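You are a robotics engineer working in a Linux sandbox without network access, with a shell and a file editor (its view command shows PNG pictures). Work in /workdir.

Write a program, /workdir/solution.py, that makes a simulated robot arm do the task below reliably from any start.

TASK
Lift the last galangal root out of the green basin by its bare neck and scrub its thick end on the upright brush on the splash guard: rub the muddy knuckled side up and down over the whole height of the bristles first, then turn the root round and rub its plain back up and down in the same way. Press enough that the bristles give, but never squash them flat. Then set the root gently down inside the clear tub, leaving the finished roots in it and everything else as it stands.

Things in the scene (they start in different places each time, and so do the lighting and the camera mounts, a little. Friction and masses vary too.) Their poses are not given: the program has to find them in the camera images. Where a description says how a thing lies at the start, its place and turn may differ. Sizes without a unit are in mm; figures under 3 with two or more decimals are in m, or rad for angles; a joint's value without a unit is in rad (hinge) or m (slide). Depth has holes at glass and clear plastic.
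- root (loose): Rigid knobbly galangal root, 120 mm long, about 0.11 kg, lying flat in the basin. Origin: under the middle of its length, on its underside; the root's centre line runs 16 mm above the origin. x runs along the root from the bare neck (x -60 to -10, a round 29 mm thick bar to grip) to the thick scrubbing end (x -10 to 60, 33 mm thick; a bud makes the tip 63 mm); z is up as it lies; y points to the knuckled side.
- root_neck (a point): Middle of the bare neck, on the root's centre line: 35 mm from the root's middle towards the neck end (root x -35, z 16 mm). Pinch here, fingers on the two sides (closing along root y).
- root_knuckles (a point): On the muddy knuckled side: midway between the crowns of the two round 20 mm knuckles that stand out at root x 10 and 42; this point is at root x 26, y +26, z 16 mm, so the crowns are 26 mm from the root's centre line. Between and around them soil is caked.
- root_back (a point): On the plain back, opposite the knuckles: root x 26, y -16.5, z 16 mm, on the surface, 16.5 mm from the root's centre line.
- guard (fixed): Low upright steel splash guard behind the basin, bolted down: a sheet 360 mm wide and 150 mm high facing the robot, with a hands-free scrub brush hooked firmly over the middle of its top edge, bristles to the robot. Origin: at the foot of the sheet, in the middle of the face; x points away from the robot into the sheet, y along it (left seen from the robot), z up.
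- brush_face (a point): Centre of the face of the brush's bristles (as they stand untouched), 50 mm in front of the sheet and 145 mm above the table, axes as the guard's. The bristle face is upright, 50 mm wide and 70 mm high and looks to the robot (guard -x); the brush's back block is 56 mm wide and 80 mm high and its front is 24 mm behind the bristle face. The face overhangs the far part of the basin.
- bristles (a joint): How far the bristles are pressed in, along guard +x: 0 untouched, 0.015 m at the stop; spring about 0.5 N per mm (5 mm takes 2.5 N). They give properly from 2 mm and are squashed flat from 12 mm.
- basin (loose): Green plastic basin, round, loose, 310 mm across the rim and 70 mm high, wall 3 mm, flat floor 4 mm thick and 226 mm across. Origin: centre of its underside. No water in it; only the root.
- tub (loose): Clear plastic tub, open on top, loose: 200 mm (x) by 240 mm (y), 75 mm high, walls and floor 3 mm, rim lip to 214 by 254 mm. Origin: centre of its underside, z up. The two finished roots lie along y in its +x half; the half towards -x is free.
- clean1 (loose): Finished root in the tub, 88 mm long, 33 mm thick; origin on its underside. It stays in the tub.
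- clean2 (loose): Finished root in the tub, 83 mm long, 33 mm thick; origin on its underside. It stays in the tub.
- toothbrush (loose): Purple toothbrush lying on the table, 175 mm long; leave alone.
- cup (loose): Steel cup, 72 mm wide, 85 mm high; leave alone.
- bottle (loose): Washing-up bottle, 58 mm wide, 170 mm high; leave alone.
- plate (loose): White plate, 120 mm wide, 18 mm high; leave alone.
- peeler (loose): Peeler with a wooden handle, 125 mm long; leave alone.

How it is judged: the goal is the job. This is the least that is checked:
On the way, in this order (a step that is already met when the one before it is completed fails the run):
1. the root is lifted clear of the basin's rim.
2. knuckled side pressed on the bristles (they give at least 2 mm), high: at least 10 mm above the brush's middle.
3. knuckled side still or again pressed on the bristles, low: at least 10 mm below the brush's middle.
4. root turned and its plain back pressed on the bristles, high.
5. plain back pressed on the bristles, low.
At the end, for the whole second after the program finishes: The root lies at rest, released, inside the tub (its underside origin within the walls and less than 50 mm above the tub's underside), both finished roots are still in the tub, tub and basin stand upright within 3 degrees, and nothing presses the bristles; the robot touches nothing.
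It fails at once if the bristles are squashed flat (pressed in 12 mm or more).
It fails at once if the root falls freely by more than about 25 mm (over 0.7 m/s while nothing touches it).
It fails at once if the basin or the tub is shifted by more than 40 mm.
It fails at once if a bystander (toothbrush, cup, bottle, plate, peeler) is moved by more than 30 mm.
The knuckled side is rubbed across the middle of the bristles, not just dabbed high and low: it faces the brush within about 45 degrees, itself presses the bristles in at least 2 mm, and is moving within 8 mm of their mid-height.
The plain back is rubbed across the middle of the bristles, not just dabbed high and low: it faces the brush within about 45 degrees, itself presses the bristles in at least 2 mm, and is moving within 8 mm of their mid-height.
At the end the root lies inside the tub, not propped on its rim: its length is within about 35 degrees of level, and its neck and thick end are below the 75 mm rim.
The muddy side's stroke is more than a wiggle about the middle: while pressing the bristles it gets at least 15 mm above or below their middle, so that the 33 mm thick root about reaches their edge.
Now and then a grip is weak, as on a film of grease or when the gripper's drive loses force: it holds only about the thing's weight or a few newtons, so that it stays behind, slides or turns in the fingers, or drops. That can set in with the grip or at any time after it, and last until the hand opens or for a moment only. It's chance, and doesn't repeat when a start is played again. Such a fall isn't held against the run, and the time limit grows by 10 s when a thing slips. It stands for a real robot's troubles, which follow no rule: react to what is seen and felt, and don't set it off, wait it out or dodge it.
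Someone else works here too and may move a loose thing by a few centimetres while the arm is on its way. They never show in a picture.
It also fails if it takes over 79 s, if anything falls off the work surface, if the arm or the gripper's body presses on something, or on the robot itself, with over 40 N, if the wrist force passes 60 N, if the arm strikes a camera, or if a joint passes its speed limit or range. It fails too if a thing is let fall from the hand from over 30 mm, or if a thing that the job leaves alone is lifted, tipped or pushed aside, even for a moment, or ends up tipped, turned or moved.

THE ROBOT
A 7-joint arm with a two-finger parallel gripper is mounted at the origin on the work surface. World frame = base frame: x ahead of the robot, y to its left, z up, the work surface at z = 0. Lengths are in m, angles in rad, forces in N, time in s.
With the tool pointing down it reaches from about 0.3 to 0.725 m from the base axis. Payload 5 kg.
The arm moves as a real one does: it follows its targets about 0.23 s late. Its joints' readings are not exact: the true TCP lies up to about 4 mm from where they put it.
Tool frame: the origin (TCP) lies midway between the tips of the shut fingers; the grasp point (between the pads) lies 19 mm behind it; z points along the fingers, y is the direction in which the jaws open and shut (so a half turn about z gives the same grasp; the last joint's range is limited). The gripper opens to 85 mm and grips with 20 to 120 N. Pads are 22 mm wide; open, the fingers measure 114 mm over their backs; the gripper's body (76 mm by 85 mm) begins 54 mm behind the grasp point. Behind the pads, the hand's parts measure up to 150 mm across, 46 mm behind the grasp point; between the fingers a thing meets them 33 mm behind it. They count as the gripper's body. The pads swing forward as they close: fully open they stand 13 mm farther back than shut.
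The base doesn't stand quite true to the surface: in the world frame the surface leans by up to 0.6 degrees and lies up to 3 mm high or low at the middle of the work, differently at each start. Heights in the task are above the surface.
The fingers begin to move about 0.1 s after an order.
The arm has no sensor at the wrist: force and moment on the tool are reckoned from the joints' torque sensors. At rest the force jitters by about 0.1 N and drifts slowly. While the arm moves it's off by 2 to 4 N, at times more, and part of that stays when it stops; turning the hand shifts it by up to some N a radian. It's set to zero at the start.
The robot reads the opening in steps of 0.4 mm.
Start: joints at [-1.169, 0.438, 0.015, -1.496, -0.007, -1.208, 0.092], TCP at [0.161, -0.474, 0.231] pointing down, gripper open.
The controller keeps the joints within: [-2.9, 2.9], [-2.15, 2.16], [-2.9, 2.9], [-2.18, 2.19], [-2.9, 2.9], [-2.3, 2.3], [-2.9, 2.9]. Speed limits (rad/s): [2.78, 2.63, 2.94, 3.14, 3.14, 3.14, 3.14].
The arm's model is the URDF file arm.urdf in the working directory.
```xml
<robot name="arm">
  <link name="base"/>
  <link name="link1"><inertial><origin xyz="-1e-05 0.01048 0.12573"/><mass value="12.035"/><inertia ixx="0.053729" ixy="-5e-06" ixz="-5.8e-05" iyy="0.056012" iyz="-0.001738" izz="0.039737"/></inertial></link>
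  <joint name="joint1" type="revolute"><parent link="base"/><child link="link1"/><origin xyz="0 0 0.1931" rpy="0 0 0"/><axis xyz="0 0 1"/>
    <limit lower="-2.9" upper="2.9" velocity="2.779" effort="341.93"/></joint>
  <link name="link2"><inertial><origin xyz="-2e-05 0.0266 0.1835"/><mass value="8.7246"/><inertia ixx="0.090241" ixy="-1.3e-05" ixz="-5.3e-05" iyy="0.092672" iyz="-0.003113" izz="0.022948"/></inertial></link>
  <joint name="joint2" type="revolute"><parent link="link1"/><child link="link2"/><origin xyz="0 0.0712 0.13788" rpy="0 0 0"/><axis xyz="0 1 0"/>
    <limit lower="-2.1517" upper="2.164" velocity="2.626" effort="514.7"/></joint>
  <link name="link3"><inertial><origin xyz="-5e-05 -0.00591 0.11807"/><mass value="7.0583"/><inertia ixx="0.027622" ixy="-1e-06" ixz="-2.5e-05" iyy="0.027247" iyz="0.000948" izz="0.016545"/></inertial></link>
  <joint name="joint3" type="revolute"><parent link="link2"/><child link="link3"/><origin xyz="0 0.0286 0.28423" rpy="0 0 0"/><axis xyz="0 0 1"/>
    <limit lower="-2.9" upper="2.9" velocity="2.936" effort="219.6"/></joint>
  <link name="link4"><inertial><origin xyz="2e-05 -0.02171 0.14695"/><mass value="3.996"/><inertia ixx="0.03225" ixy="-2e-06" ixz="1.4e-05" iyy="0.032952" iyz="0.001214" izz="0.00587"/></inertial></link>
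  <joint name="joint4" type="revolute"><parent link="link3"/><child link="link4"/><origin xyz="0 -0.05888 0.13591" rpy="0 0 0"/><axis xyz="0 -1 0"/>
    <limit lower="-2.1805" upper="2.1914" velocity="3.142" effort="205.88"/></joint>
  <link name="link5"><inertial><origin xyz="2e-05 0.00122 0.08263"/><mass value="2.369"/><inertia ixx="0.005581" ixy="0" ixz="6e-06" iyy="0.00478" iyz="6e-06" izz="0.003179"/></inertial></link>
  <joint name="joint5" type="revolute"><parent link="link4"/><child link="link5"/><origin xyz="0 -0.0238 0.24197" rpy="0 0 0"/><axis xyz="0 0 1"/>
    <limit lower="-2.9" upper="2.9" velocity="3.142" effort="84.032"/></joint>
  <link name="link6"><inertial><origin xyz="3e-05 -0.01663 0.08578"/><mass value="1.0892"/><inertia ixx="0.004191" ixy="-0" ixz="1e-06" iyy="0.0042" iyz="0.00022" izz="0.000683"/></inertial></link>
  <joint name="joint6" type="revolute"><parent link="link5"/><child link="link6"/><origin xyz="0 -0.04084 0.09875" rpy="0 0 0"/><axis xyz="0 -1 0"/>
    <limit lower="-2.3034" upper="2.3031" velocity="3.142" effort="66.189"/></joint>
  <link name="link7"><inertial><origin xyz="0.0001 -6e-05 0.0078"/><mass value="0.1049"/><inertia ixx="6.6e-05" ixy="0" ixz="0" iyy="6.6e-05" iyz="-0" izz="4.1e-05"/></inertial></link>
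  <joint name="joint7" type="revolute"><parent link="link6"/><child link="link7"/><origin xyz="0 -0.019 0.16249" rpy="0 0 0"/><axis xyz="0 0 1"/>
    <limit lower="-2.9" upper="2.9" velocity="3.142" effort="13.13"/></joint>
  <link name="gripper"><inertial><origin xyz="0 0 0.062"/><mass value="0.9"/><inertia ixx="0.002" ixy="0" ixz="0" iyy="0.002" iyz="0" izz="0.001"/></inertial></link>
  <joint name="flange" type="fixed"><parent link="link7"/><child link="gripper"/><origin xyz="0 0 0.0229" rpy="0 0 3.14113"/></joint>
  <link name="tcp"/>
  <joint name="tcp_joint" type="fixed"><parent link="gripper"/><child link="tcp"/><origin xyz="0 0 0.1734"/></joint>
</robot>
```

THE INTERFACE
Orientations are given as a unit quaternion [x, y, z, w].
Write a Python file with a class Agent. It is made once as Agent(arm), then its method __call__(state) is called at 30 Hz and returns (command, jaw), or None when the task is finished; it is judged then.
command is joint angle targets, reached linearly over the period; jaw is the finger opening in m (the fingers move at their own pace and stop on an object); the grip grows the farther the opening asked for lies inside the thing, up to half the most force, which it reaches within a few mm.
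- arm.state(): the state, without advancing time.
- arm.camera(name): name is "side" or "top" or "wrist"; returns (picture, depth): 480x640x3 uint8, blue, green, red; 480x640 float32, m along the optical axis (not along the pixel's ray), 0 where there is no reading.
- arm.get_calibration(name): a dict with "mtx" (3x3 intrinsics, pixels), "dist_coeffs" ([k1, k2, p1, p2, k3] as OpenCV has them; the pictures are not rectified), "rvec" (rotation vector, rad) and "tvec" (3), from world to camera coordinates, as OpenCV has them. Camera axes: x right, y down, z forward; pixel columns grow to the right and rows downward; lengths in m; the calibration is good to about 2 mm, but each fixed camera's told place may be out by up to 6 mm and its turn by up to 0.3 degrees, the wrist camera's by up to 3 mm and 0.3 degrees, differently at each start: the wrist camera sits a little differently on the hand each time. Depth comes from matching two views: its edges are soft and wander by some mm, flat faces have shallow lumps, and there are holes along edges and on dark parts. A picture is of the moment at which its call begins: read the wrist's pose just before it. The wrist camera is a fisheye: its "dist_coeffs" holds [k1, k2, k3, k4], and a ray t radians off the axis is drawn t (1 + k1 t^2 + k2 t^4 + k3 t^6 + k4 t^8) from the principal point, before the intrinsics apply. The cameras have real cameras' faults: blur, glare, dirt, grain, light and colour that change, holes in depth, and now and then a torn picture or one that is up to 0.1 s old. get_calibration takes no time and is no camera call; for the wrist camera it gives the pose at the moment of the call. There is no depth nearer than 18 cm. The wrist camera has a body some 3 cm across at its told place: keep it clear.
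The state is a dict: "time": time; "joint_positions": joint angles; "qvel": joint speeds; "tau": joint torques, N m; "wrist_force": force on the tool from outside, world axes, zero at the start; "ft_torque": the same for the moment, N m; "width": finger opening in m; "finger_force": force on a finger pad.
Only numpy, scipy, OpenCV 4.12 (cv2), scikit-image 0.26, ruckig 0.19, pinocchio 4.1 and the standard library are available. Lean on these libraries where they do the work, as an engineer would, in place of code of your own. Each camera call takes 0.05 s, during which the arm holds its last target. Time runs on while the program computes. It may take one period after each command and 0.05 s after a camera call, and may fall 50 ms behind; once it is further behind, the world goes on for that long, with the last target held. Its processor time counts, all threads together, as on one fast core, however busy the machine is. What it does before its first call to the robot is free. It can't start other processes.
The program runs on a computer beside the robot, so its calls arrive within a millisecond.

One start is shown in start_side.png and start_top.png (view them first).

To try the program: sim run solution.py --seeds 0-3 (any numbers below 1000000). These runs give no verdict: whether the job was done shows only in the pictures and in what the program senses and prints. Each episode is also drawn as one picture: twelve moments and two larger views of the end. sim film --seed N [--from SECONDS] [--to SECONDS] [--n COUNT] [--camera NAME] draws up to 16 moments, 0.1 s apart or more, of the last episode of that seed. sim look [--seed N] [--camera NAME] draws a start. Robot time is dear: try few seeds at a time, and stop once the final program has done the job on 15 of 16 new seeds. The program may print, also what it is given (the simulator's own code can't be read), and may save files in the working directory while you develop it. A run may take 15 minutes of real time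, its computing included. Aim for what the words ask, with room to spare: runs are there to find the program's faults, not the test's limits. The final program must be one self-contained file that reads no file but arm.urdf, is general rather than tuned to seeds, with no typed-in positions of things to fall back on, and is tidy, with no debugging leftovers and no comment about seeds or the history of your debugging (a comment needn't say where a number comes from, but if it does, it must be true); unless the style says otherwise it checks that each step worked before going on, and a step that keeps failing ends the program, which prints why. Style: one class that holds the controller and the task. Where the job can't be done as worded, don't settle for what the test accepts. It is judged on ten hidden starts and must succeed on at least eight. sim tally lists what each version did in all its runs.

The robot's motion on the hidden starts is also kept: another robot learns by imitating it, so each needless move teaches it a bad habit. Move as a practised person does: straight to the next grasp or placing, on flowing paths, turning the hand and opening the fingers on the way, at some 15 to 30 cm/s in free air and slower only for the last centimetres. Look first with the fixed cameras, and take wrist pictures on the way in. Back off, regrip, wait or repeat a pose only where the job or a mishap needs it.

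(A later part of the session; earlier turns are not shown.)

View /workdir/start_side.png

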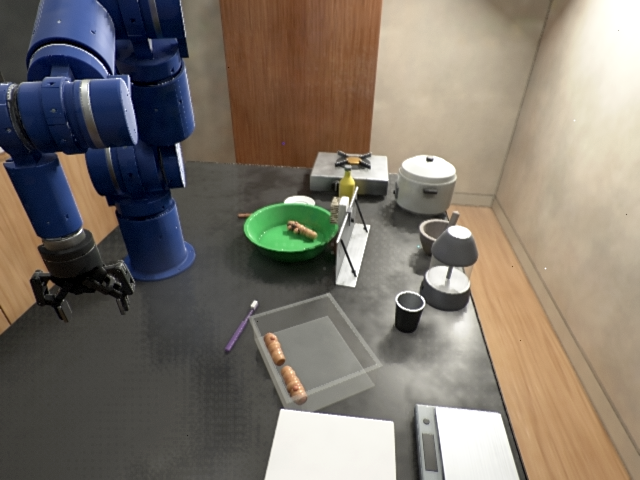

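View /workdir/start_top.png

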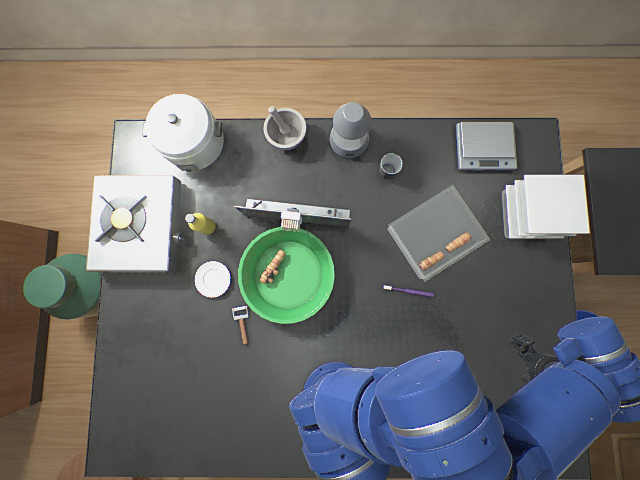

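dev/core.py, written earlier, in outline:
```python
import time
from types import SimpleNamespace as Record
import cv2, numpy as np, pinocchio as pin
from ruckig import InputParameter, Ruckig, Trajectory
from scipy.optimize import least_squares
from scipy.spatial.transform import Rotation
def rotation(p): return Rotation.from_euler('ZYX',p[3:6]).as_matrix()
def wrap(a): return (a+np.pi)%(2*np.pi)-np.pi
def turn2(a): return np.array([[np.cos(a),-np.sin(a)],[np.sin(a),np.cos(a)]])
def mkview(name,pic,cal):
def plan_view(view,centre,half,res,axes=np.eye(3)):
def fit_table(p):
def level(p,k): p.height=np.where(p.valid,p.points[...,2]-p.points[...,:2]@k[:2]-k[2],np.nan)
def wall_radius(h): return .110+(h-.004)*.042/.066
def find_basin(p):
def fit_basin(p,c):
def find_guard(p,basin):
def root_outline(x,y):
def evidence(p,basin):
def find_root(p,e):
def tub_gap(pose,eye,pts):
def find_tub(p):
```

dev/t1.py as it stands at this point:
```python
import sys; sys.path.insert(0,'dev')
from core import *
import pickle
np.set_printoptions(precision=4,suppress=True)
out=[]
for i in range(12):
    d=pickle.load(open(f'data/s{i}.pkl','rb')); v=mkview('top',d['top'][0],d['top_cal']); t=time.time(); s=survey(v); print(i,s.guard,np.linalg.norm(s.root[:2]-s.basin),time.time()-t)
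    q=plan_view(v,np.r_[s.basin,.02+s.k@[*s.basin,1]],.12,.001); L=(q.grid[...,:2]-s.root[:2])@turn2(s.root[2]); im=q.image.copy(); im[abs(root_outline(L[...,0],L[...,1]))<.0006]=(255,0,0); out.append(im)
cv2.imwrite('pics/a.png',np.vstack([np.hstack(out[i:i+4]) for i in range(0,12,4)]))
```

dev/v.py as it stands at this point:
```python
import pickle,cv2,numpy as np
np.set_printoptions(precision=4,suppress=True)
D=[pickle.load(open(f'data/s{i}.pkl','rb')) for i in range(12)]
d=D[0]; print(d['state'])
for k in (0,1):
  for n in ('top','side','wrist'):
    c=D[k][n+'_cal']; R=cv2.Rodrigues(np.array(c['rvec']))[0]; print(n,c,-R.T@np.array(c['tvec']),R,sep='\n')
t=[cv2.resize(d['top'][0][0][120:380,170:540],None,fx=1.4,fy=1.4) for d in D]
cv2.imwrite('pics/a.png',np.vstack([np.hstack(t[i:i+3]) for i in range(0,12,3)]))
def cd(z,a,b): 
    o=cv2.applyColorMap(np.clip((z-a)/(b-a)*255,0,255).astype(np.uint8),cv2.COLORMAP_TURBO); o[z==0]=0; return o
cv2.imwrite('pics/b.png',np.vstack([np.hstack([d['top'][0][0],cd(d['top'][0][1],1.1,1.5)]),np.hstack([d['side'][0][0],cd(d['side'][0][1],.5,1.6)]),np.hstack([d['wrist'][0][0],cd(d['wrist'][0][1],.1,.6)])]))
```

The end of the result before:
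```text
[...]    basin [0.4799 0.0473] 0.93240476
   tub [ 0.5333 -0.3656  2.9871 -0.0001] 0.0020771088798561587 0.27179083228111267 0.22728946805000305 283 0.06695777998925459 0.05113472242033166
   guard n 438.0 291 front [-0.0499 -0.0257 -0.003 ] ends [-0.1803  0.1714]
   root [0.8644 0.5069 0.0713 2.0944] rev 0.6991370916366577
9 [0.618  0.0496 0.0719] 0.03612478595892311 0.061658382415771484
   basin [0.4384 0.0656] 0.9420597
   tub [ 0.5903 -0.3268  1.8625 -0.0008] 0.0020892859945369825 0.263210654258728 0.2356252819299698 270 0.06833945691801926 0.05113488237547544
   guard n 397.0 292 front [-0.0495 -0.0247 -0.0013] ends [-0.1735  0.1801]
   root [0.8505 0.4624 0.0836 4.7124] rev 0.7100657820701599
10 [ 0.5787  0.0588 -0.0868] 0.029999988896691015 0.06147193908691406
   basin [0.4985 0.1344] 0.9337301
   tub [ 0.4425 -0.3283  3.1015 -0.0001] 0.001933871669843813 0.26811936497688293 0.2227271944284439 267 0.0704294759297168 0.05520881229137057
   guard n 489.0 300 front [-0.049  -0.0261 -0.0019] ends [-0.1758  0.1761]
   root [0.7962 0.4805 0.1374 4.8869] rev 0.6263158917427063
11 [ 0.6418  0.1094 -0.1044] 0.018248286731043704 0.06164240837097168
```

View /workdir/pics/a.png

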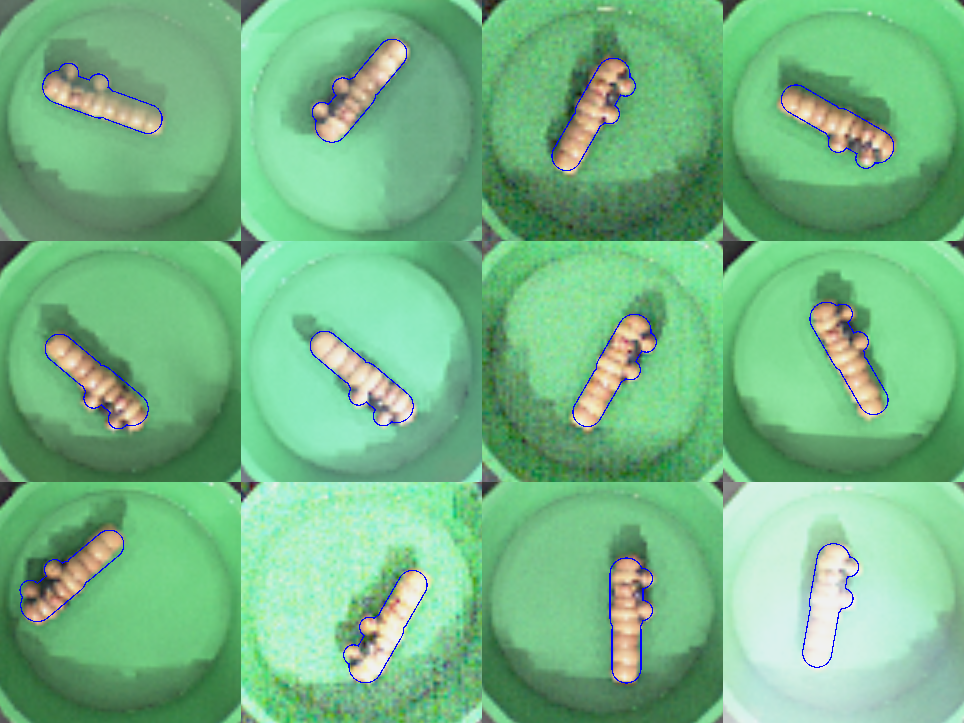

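```bash
cd /workdir; cat > dev/probe_body.py <<'E'
import pickle
class Agent:
    def __init__(s,arm):
        s.arm=arm; s.m=pin.buildModelFromUrdf('arm.urdf'); s.d=s.m.createData(); s.f=s.m.getFrameId('tcp')
        s.task=s.run(); s.moves=[]; s.log=[]; s.pics=[]; s.q=None; s.lead=0; s.jaw=.085; s.tag=''
    def fk(s,q):
        pin.framesForwardKinematics(s.m,s.d,q); T=s.d.oMf[s.f]; R=T.rotation@FLIP
        return T.translation+.019*R[:,2],R
    def ik(s,pose):
        R=rotation(pose); q=s.q.copy()
        for i in range(3):
            p,Rq=s.fk(q); J=pin.computeFrameJacobian(s.m,s.d,q,s.f,pin.LOCAL_WORLD_ALIGNED)
            e=np.r_[pose[:3]-.019*R[:,2]-(p-.019*Rq[:,2]),pin.log3(R@Rq.T)]
            q+=np.linalg.solve(np.vstack([J,np.eye(7)[2]]),np.r_[e,0])
        return q
    def go(s,goal,v=.28,w=1.8,a=.8):
        d=np.array(goal)-s.goal; s.goal=np.array(goal,float)
        L=max(np.linalg.norm(d[:3])/v,np.abs(d[3:]).max()/w,1e-3)
        i=InputParameter(1); i.current_position=[0]; i.target_position=[L]; i.max_velocity=[1]; i.max_acceleration=[a/v]; i.max_jerk=[8*a/v]
        tr=Trajectory(1); Ruckig(1).calculate(i,tr); s.moves.append((s.t,tr,d/L)); return s.t+tr.duration
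    def until(s,t,every=None):
        nxt=s.t
        while s.t<t:
            if every and s.t>=nxt:
                s.lead=.025; yield; s.snap('wrist'); nxt=s.t+every
            yield
    def snap(s,n):
        st=s.arm.state(); c=s.arm.get_calibration(n); p=s.arm.camera(n); s.pics.append((s.tag,n,st,c,p)); return mkview(n,p,c)
    def __call__(s,st):
        s.st=st; s.t=st['time']
        if s.q is None:
            s.q=np.array(st['joint_positions']); p,R=s.fk(s.q); s.base=np.r_[p,Rotation.from_matrix(R).as_euler('ZYX')]; s.goal=s.base.copy()
        try: next(s.task)
        except StopIteration:
            pickle.dump((s.log,s.pics,s.sv),open('data/p_%03d.pkl'%(s.sv.basin[1]*1000),'wb')); return None
        t=s.arm.state()['time']+DT+s.lead; s.lead=0
        pose=s.base+sum(d*tr.at_time(min(max(t-t0,0),tr.duration))[0][0] for t0,tr,d in s.moves)
        s.q=s.ik(pose); p,R=s.fk(np.array(st['joint_positions']))
        s.log.append(dict(st,pose=pose,p=p,R=R,tag=s.tag,qc=s.q.copy()))
        return s.q,s.jaw
    def run(s):
        s.sv=v=survey(s.snap('top')); yield
        yaw=v.root[2]; yaw=wrap(yaw); neck=v.root[:2]+turn2(yaw)@[-.035,0]
        s.tag='in'; s.jaw=.06
        e=s.go([*neck,.25,yaw,0,0]); yield from s.until(e-.4,.4)
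        e=s.go([*neck,.125,yaw,0,0],.2); yield from s.until(e+.5,.25)
        s.tag='hover'; w=s.snap('wrist'); yield
        q=plan_view(w,np.r_[v.basin,.02],.15,.003); P=q.points[q.valid]; z=np.median(P[np.linalg.norm(P[:,:2]-v.basin,axis=1)<.1,2]); level(q,np.array([0,0,z-.004]))
        r=find_root(q,evidence(q,v.basin)); yaw+=wrap(r[2]-yaw); neck=r[:2]+turn2(yaw)@[-.035,0]; z0=z-.004; print(z0); yield
        s.tag='down'; e=s.go([*neck,z+.020,yaw,0,0],.12); yield from s.until(e+.3,.4)
        s.tag='close'; s.jaw=0; yield from s.until(s.t+1); s.snap('wrist'); yield
        s.tag='lift'; e=s.go([*neck,.168,yaw,0,0],.2); yield from s.until(e-.2,.3)
        g=v.guard
        for side,off in ((1,.026),(-1,.0165)):
            Y=g[2]-side*np.pi/2
            at=lambda x,z:[*(g[:2]+turn2(g[2])@[x-off,side*.065]),z0+.149+z,Y,0,0]
            s.tag='to'
            if side<0:
                e=s.go([*(g[:2]+turn2(g[2])@[-.13,0]),.17,g[2],0,0]); yield from s.until(e-.5)
            e=s.go(at(-.02,.02)); yield from s.until(e+.4,.4)
            s.tag='pre'; s.snap('wrist'); s.snap('top'); s.snap('side'); yield
            s.tag='touch'; t0=s.t; e=s.go(at(.012,.02),.012,a=.2); F=[]; n=turn2(g[2])[:,0]
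            while s.t<e:
                yield
                if s.t>t0+.6:
                    F.append(-s.st['wrist_force'][:2]@n)
                    if len(F)>8 and np.mean(F[-2:])-np.mean(F[:6])>1.6: break
            cur=s.log[-1]['pose']; s.moves=[]; s.base=cur.copy(); s.goal=cur.copy(); print('stop',(cur[:2]-at(0,0)[:2])@n)
            s.tag='hold'; yield from s.until(s.t+.6); s.snap('wrist'); yield
            s.tag='rub'
            for dz in (-.047,.007):
                e=s.go(cur+[0,0,dz,0,0,0],.08,a=.5); yield from s.until(e)
            yield from s.until(s.t+.3); s.snap('wrist'); yield
            s.tag='back'; e=s.go(at(-.03,.027),.1); yield from s.until(e)
        s.tag='carry'; tb=v.tub; Y=tb[2]+np.pi/2; Y=wrap(2*Y)/2; c=tb[:2]+turn2(tb[2])@[-.02,0]+turn2(Y)@[-.035,0]
        e=s.go([*c,.15,Y,0,0]); yield from s.until(e+.3,.3); s.snap('top'); s.snap('side'); yield
        s.tag='place'; e=s.go([*c,z0+.024,Y,0,0],.1); yield from s.until(e+.4,.4); s.jaw=.05; yield from s.until(s.t+.6)
        e=s.go([*c,.15,Y,0,0]); yield from s.until(e+.3); s.snap('wrist'); yield
E
cat dev/core.py dev/probe_body.py > dev/probe.py; sim run dev/probe.py --seeds 2-3; ls data pics
```

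```text
seed 2: stopped at 28.82 s: the program stopped with an error, or used up its computing time (28.82 s, 0.13 s of it while the program computed)
  peaks (forces smoothed over 0.04 s; joint_speed as a share of its limit): {'wrist_N': 15.49, 'joint_speed': 0.67}
  printed:
    Traceback (most recent call last):
      File "/workdir/dev/probe.py", line 138, in __call__
        try: next(s.task)
             ~~~~^^^^^^^^
    StopIteration
    
    During handling of the above exception, another exception occurred:
    
    Traceback (most recent call last):
      File "/workdir/dev/probe.py", line 140, in __call__
        pickle.dump((s.log,s.pics,s.sv),open('data/p_%03d.pkl'%(s.sv.basin[1]*1000),'wb')); return None
        ~~~~~~~~~~~^^^^^^^^^^^^^^^^^^^^^^^^^^^^^^^^^^^^^^^^^^^^^^^^^^^^^^^^^^^^^^^^^^^^^^^
    OSError: [Errno 27] File too large
       basin [0.52855663 0.06095594] 0.9314948
       tub [ 4.54787831e-01 -3.54442231e-01  2.15207454e+00 -8.26577028e-04] 0.002392915656875127 0.2655290365219116 0.23669448494911194 302 -0.06507075616249539 0.050953765538251164
       guard n 545.0 285 front [-0.04668849 -0.02550709 -0.00021616] ends [-0.17653173  0.17749742]
       root [0.84625536 0.51655662 0.05495594 5.23598776] rev 0.7215145230293274
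       root [0.85695636 0.50455666 0.05195594 5.23598776] rev 0.7164522409439087
    -0.00016009761
    stop -0.0010396304845413551
    stop -0.0010384304845413247
seed 3: stopped at 29.88 s: the program stopped with an error, or used up its computing time (29.88 s, 0.13 s of it while the program computed)
  peaks (forces smoothed over 0.04 s; joint_speed as a share of its limit): {'wrist_N': 14.91, 'joint_speed': 0.67}
  printed:
    Traceback (most recent call last):
      File "/workdir/dev/probe.py", line 138, in __call__
        try: next(s.task)
             ~~~~^^^^^^^^
    StopIteration
    
    During handling of the above exception, another exception occurred:
    
    Traceback (most recent call last):
      File "/workdir/dev/probe.py", line 140, in __call__
        pickle.dump((s.log,s.pics,s.sv),open('data/p_%03d.pkl'%(s.sv.basin[1]*1000),'wb')); return None
        ~~~~~~~~~~~^^^^^^^^^^^^^^^^^^^^^^^^^^^^^^^^^^^^^^^^^^^^^^^^^^^^^^^^^^^^^^^^^^^^^^^
    OSError: [Errno 27] File too large
       basin [0.47501914 0.02874001] 0.93990874
       tub [ 0.54401114 -0.31869428  0.68902515 -0.00078961] 0.002178540730870943 0.22356827557086945 0.2762289345264435 284 0.06557426643204199 0.05087329678446936
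       guard n 467.0 276 front [-0.05038622 -0.02288706 -0.00011953] ends [-0.17771298  0.17474172]
       root [0.82823521 0.46901911 0.03174001 0.52359878] rev 0.7029317021369934
       root [0.83047813 0.46901911 0.03174001 0.52359878] rev 0.7088725566864014
    -0.00050903065
    stop 0.004161169515458667
    stop 0.003360769515458755
seed 2 drawn, picture: /workdir/pics/film_14_2.png
seed 3 drawn, picture: /workdir/pics/film_14_3.png
2 run
data:
p_028.pkl
p_060.pkl
s0.pkl
s1.pkl
s10.pkl
s11.pkl
s2.pkl
s3.pkl
s4.pkl
s5.pkl
s6.pkl
s7.pkl
s8.pkl
s9.pkl

pics:
a.png
b.png
film_14_2.png
film_14_3.png
look_1.png
look_2.png
look_3.png
look_4.png
look_5.png
```

```bash
cd /workdir; ls -la data/p_*; cat > dev/salv.py <<'E'
import pickle,numpy as np
for n in ('028','060'):
    u=pickle._Unpickler(open(f'data/p_{n}.pkl','rb'))
    try: u.load()
    except Exception as e: print(type(e))
    objs=list(u.memo.values())
    log=[o for o in objs if isinstance(o,dict) and 'qc' in o]
    pics=[o for o in objs if isinstance(o,tuple) and len(o)==5 and isinstance(o[0],str) and o[1] in('top','side','wrist')]
    print(len(log),[(p[0],p[1][0]) for p in pics]); pickle.dump((log,pics),open(f'data/q_{n}.pkl','wb'))
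E
python dev/salv.py; rm data/p_*
```

View /workdir/pics/film_14_2.png

```text
-rw-r--r-- 1 agent agent 67108864 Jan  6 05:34 data/p_028.pkl
-rw-r--r-- 1 agent agent 67108864 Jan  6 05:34 data/p_060.pkl
<class 'EOFError'>
810 [('', 't'), ('in', 'w'), ('in', 'w'), ('in', 'w'), ('in', 'w'), ('in', 'w'), ('in', 'w'), ('in', 'w'), ('in', 'w'), ('in', 'w'), ('in', 'w'), ('in', 'w'), ('hover', 'w'), ('down', 'w'), ('down', 'w'), ('down', 'w'), ('down', 'w'), ('close', 'w'), ('lift', 'w'), ('lift', 'w'), ('lift', 'w'), ('to', 'w'), ('to', 'w'), ('to', 'w'), ('to', 'w'), ('to', 'w'), ('pre', 'w'), ('pre', 't'), ('pre', 's'), ('hold', 'w')]
<class 'EOFError'>
778 [('', 't'), ('in', 'w'), ('in', 'w'), ('in', 'w'), ('in', 'w'), ('in', 'w'), ('in', 'w'), ('in', 'w'), ('in', 'w'), ('in', 'w'), ('in', 'w'), ('in', 'w'), ('in', 'w'), ('hover', 'w'), ('down', 'w'), ('down', 'w'), ('down', 'w'), ('down', 'w'), ('close', 'w'), ('lift', 'w'), ('lift', 'w'), ('lift', 'w'), ('to', 'w'), ('to', 'w'), ('to', 'w'), ('to', 'w'), ('pre', 'w'), ('pre', 't'), ('pre', 's'), ('hold', 'w')]
```

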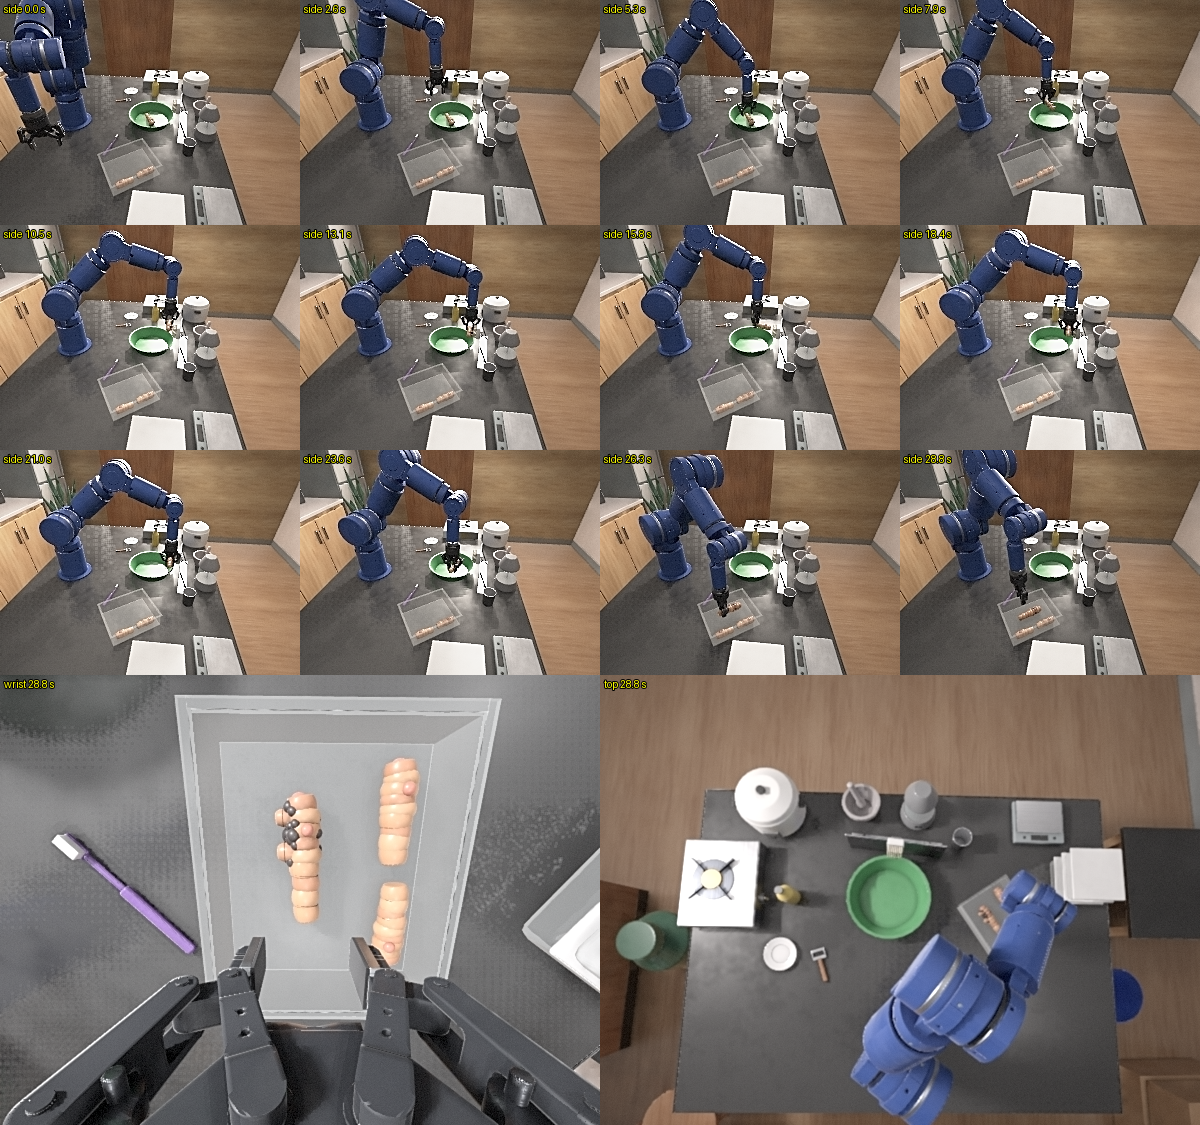

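```bash
cd /workdir; cat > dev/plot.py <<'E'
import cv2,numpy as np
COL=[(0,0,220),(0,150,0),(220,0,0),(0,140,200),(150,0,150)]
def plot(t,ys,title='',W=1500,H=260,lim=None,tags=None):
    im=np.full((H,W,3),255,np.uint8); ys=np.atleast_2d(np.array(ys,float)); lo,hi=lim or (np.nanmin(ys),np.nanmax(ys)+1e-9)
    X=lambda x:(50+(np.array(x)-t[0])/(t[-1]-t[0])*(W-60)); Y=lambda y:(H-20-(np.clip(y,lo,hi)-lo)/(hi-lo)*(H-35))
    for y in np.linspace(lo,hi,9): cv2.line(im,(50,int(Y(y))),(W,int(Y(y))),(225,)*3); cv2.putText(im,'%.3g'%y,(0,int(Y(y))+4),0,.4,(0,0,0))
    for x in np.arange(np.ceil(t[0]),t[-1]): cv2.line(im,(int(X(x)),0),(int(X(x)),H-20),(225,)*3); cv2.putText(im,'%d'%x,(int(X(x)),H-5),0,.4,(0,0,0))
    if tags:
        for i in range(1,len(t)):
            if tags[i]!=tags[i-1]: cv2.line(im,(int(X(t[i])),0),(int(X(t[i])),H-20),(120,)*3); cv2.putText(im,tags[i],(int(X(t[i])),28),0,.4,(0,0,0))
    for y,c in zip(ys,COL): cv2.polylines(im,[np.c_[X(t),Y(y)].astype(np.int32)],False,c,1,cv2.LINE_AA)
    cv2.putText(im,title,(60,12),0,.5,(0,0,0)); return im
def cd(z,a,b):
    o=cv2.applyColorMap(np.clip(np.nan_to_num(z-a)/(b-a)*255,0,255).astype(np.uint8),cv2.COLORMAP_TURBO); o[(z==0)|np.isnan(z)]=0; return o
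E
cat > dev/t2.py <<'E'
import sys; sys.path.insert(0,'dev')
from plot import *; import pickle
o=[]
for n in ('060','028'):
    log,pics=pickle.load(open(f'data/q_{n}.pkl','rb')); g=lambda k:np.array([l[k] for l in log]); t=g('time'); tags=[l['tag'] for l in log]
    o+=[plot(t,g('wrist_force').T,'F',lim=(-8,8),tags=tags,H=330)]
    if n=='060':
        o+=[plot(t,g('ft_torque').T,'M',lim=(-2,2)),plot(t,[g('width')*1000,g('finger_force')],'w'),plot(t,[np.linalg.norm(np.gradient(g('p'),t,axis=0),axis=1),np.linalg.norm(np.gradient(g('pose')[:,:3],t,axis=0),axis=1)],'v')]
        print(g('width')[250],g('finger_force')[250])
        pp=pics
    for tag in ('hover','pre','hold'):
        i=max(i for i,x in enumerate(tags) if x==tag); print(tag,(log[i]['p']-log[i]['pose'][:3])*1000)
cv2.imwrite('pics/a.png',np.vstack(o))
w=[p for p in pp if p[1]=='wrist']; sel=[3,5,7,9,12,14,17,20,22,25,26]
print([(w[i][0],round(w[i][2]['time'],2)) for i in sel])
T=[cv2.resize(np.hstack([w[i][4][0],cd(w[i][4][1],.15,.5)]),None,fx=.55,fy=.55) for i in sel]; T.append(T[0]*0)
cv2.imwrite('pics/b.png',np.vstack([np.hstack(T[i:i+2]) for i in range(0,12,2)]))
E
python dev/t2.py
```

View /workdir/pics/a.png

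View /workdir/pics/b.png

```text
0.027958999999999998 59.93326485157013
hover [0.22173373 0.12410805 0.52900799]
pre [0.51251369 1.60540952 1.72893579]
hold [-0.10025588  0.21202059  0.03532244]
hover [0.31345302 0.13158729 0.57475918]
pre [0.45935777 1.40088414 1.58383577]
hold [-0.15231598 -0.06771906 -0.00308479]
[('in', 1.6), ('in', 2.5), ('in', 2.97), ('in', 3.53), ('hover', 4.18), ('down', 4.78), ('close', 6.77), ('lift', 7.58), ('to', 8.25), ('pre', 9.23), ('hold', 11.68)]
```

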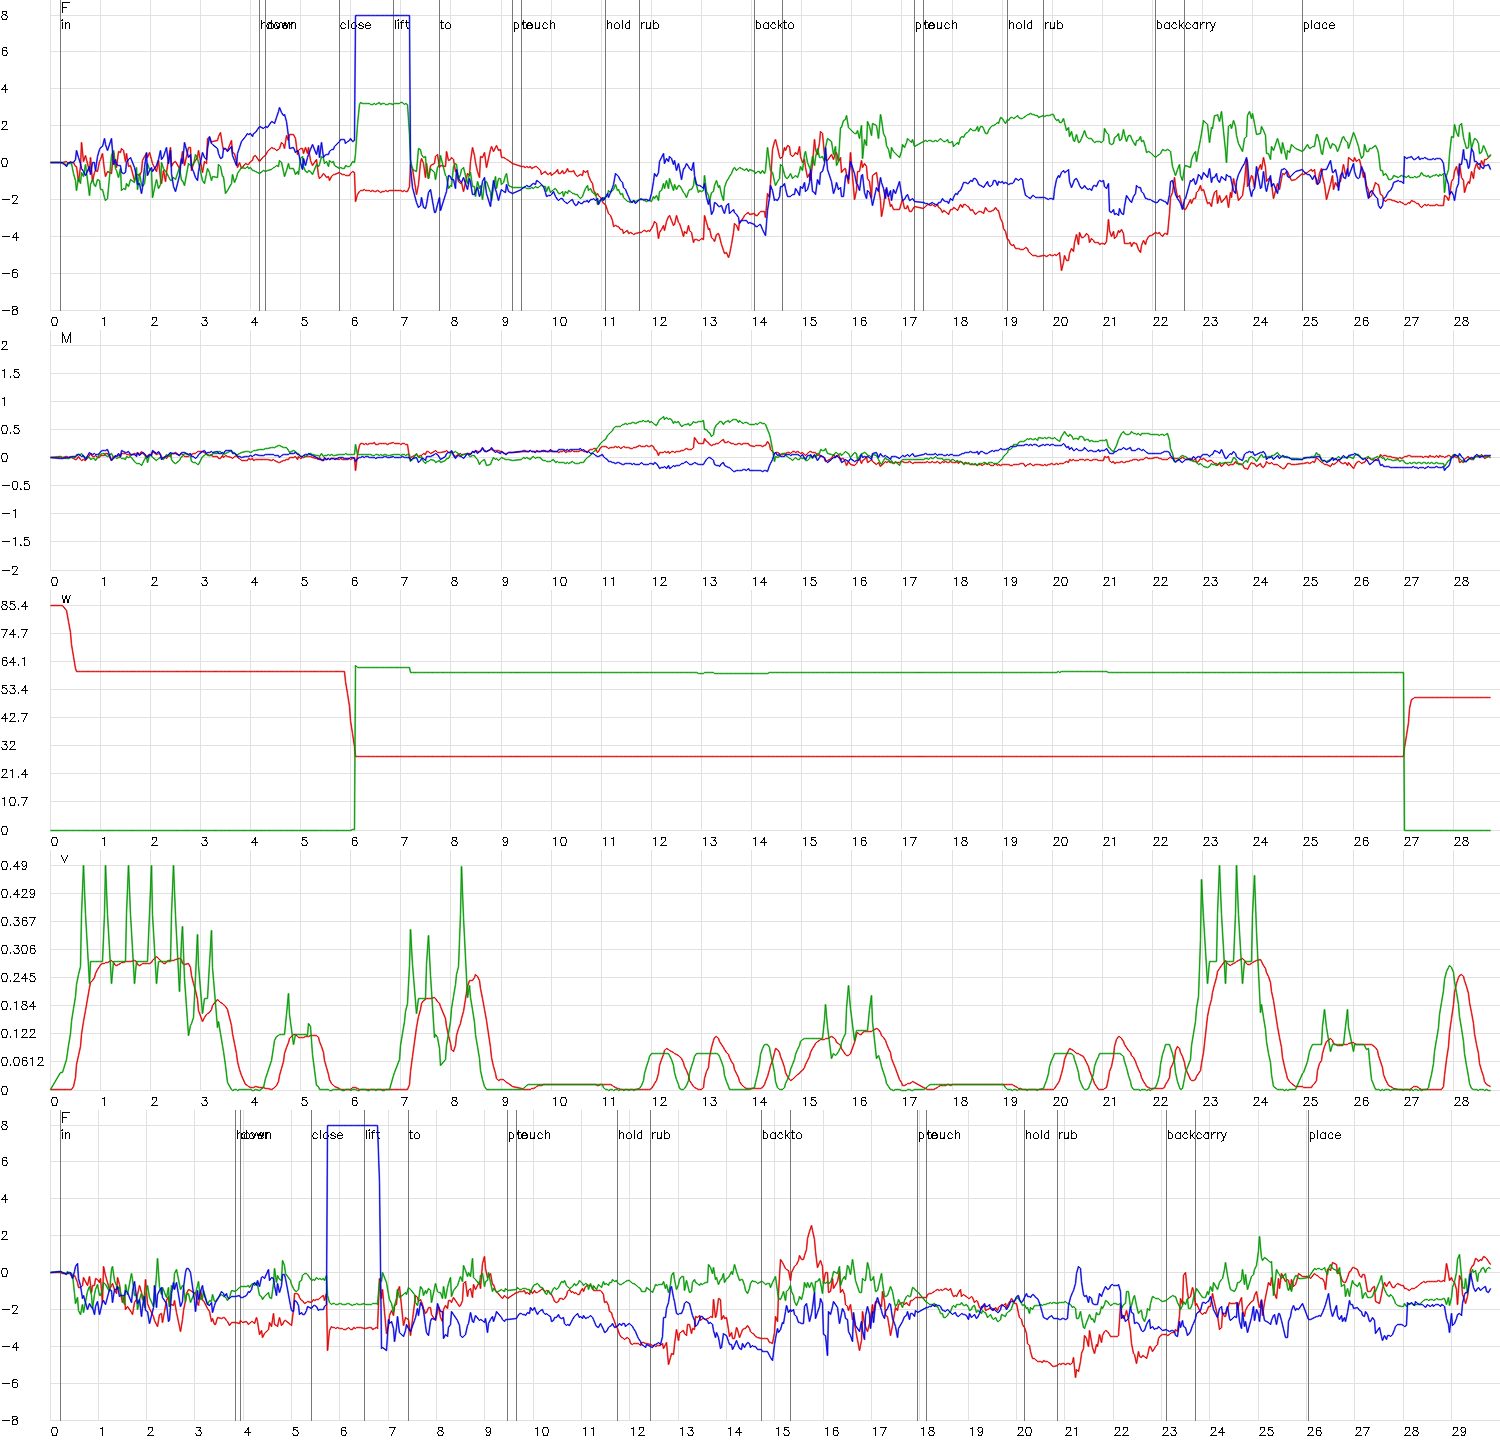

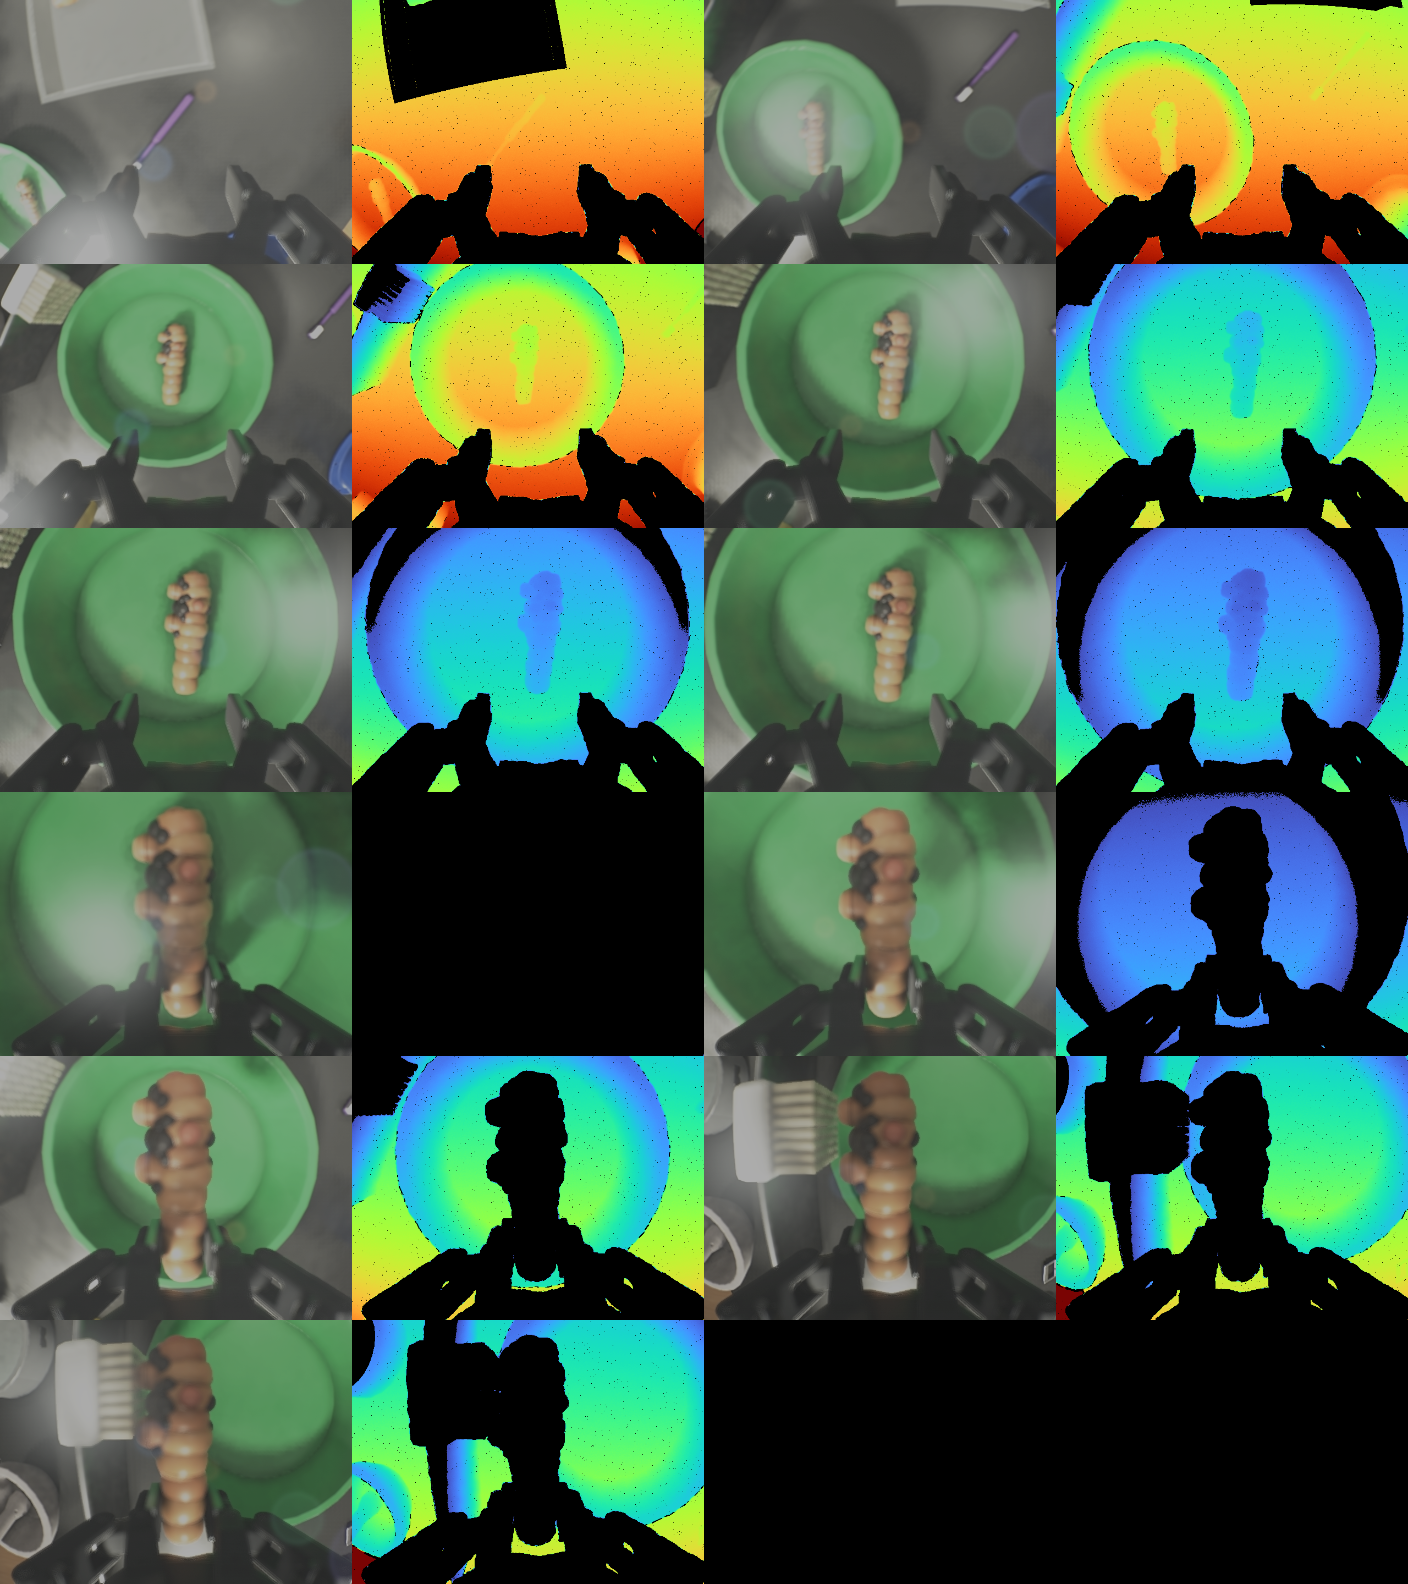

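```bash
cd /workdir; cat > dev/t3.py <<'E'
import sys; sys.path.insert(0,'dev')
from plot import *; from core import *; import pickle
o=[]
for n,gy in (('060',-.1013),('028',.0187)):
    log,pics=pickle.load(open(f'data/q_{n}.pkl','rb')); g=lambda k:np.array([l[k] for l in log]); t=g('time'); tags=np.array([l['tag'] for l in log])
    nn=np.r_[turn2(gy)[:,0],0]; ll=np.r_[turn2(gy)[:,1],0]
    idx=np.nonzero(tags=='touch')[0]; starts=[idx[0],idx[np.argmax(np.diff(idx))+1]]
    for a in starts:
        s=slice(a,a+165); x=g('p')[s]@nn; xc=g('pose')[s,:3]@nn; F=-g('wrist_force')[s]@nn; M=g('ft_torque')[s]@ll; Mz=g('ft_torque')[s,2]
        z=g('p')[s,2]; zc=g('pose')[s,2]
        o.append(np.hstack([plot(t[s],[F-F[20],(M-M[20])/.155,(x-x[80])*500+3,(Mz-Mz[20])/.065],'F, M/.155, x/2, Mz',W=1000,H=350,lim=(-4,6)),plot(t[s],[(z-z[0])*1e3,(zc-z[0])*1e3],W=500,H=350)]))
cv2.imwrite('pics/a.png',np.vstack(o))
log,pics=pickle.load(open(f'data/q_060.pkl','rb'))
w=[p for p in pics if p[1]=='wrist']
cv2.imwrite('pics/b.png',np.vstack([np.hstack([w[i][4][0],cd(w[i][4][1],.15,.5)]) for i in (22,25)]))
E
python dev/t3.py
```

View /workdir/pics/a.png

View /workdir/pics/b.png

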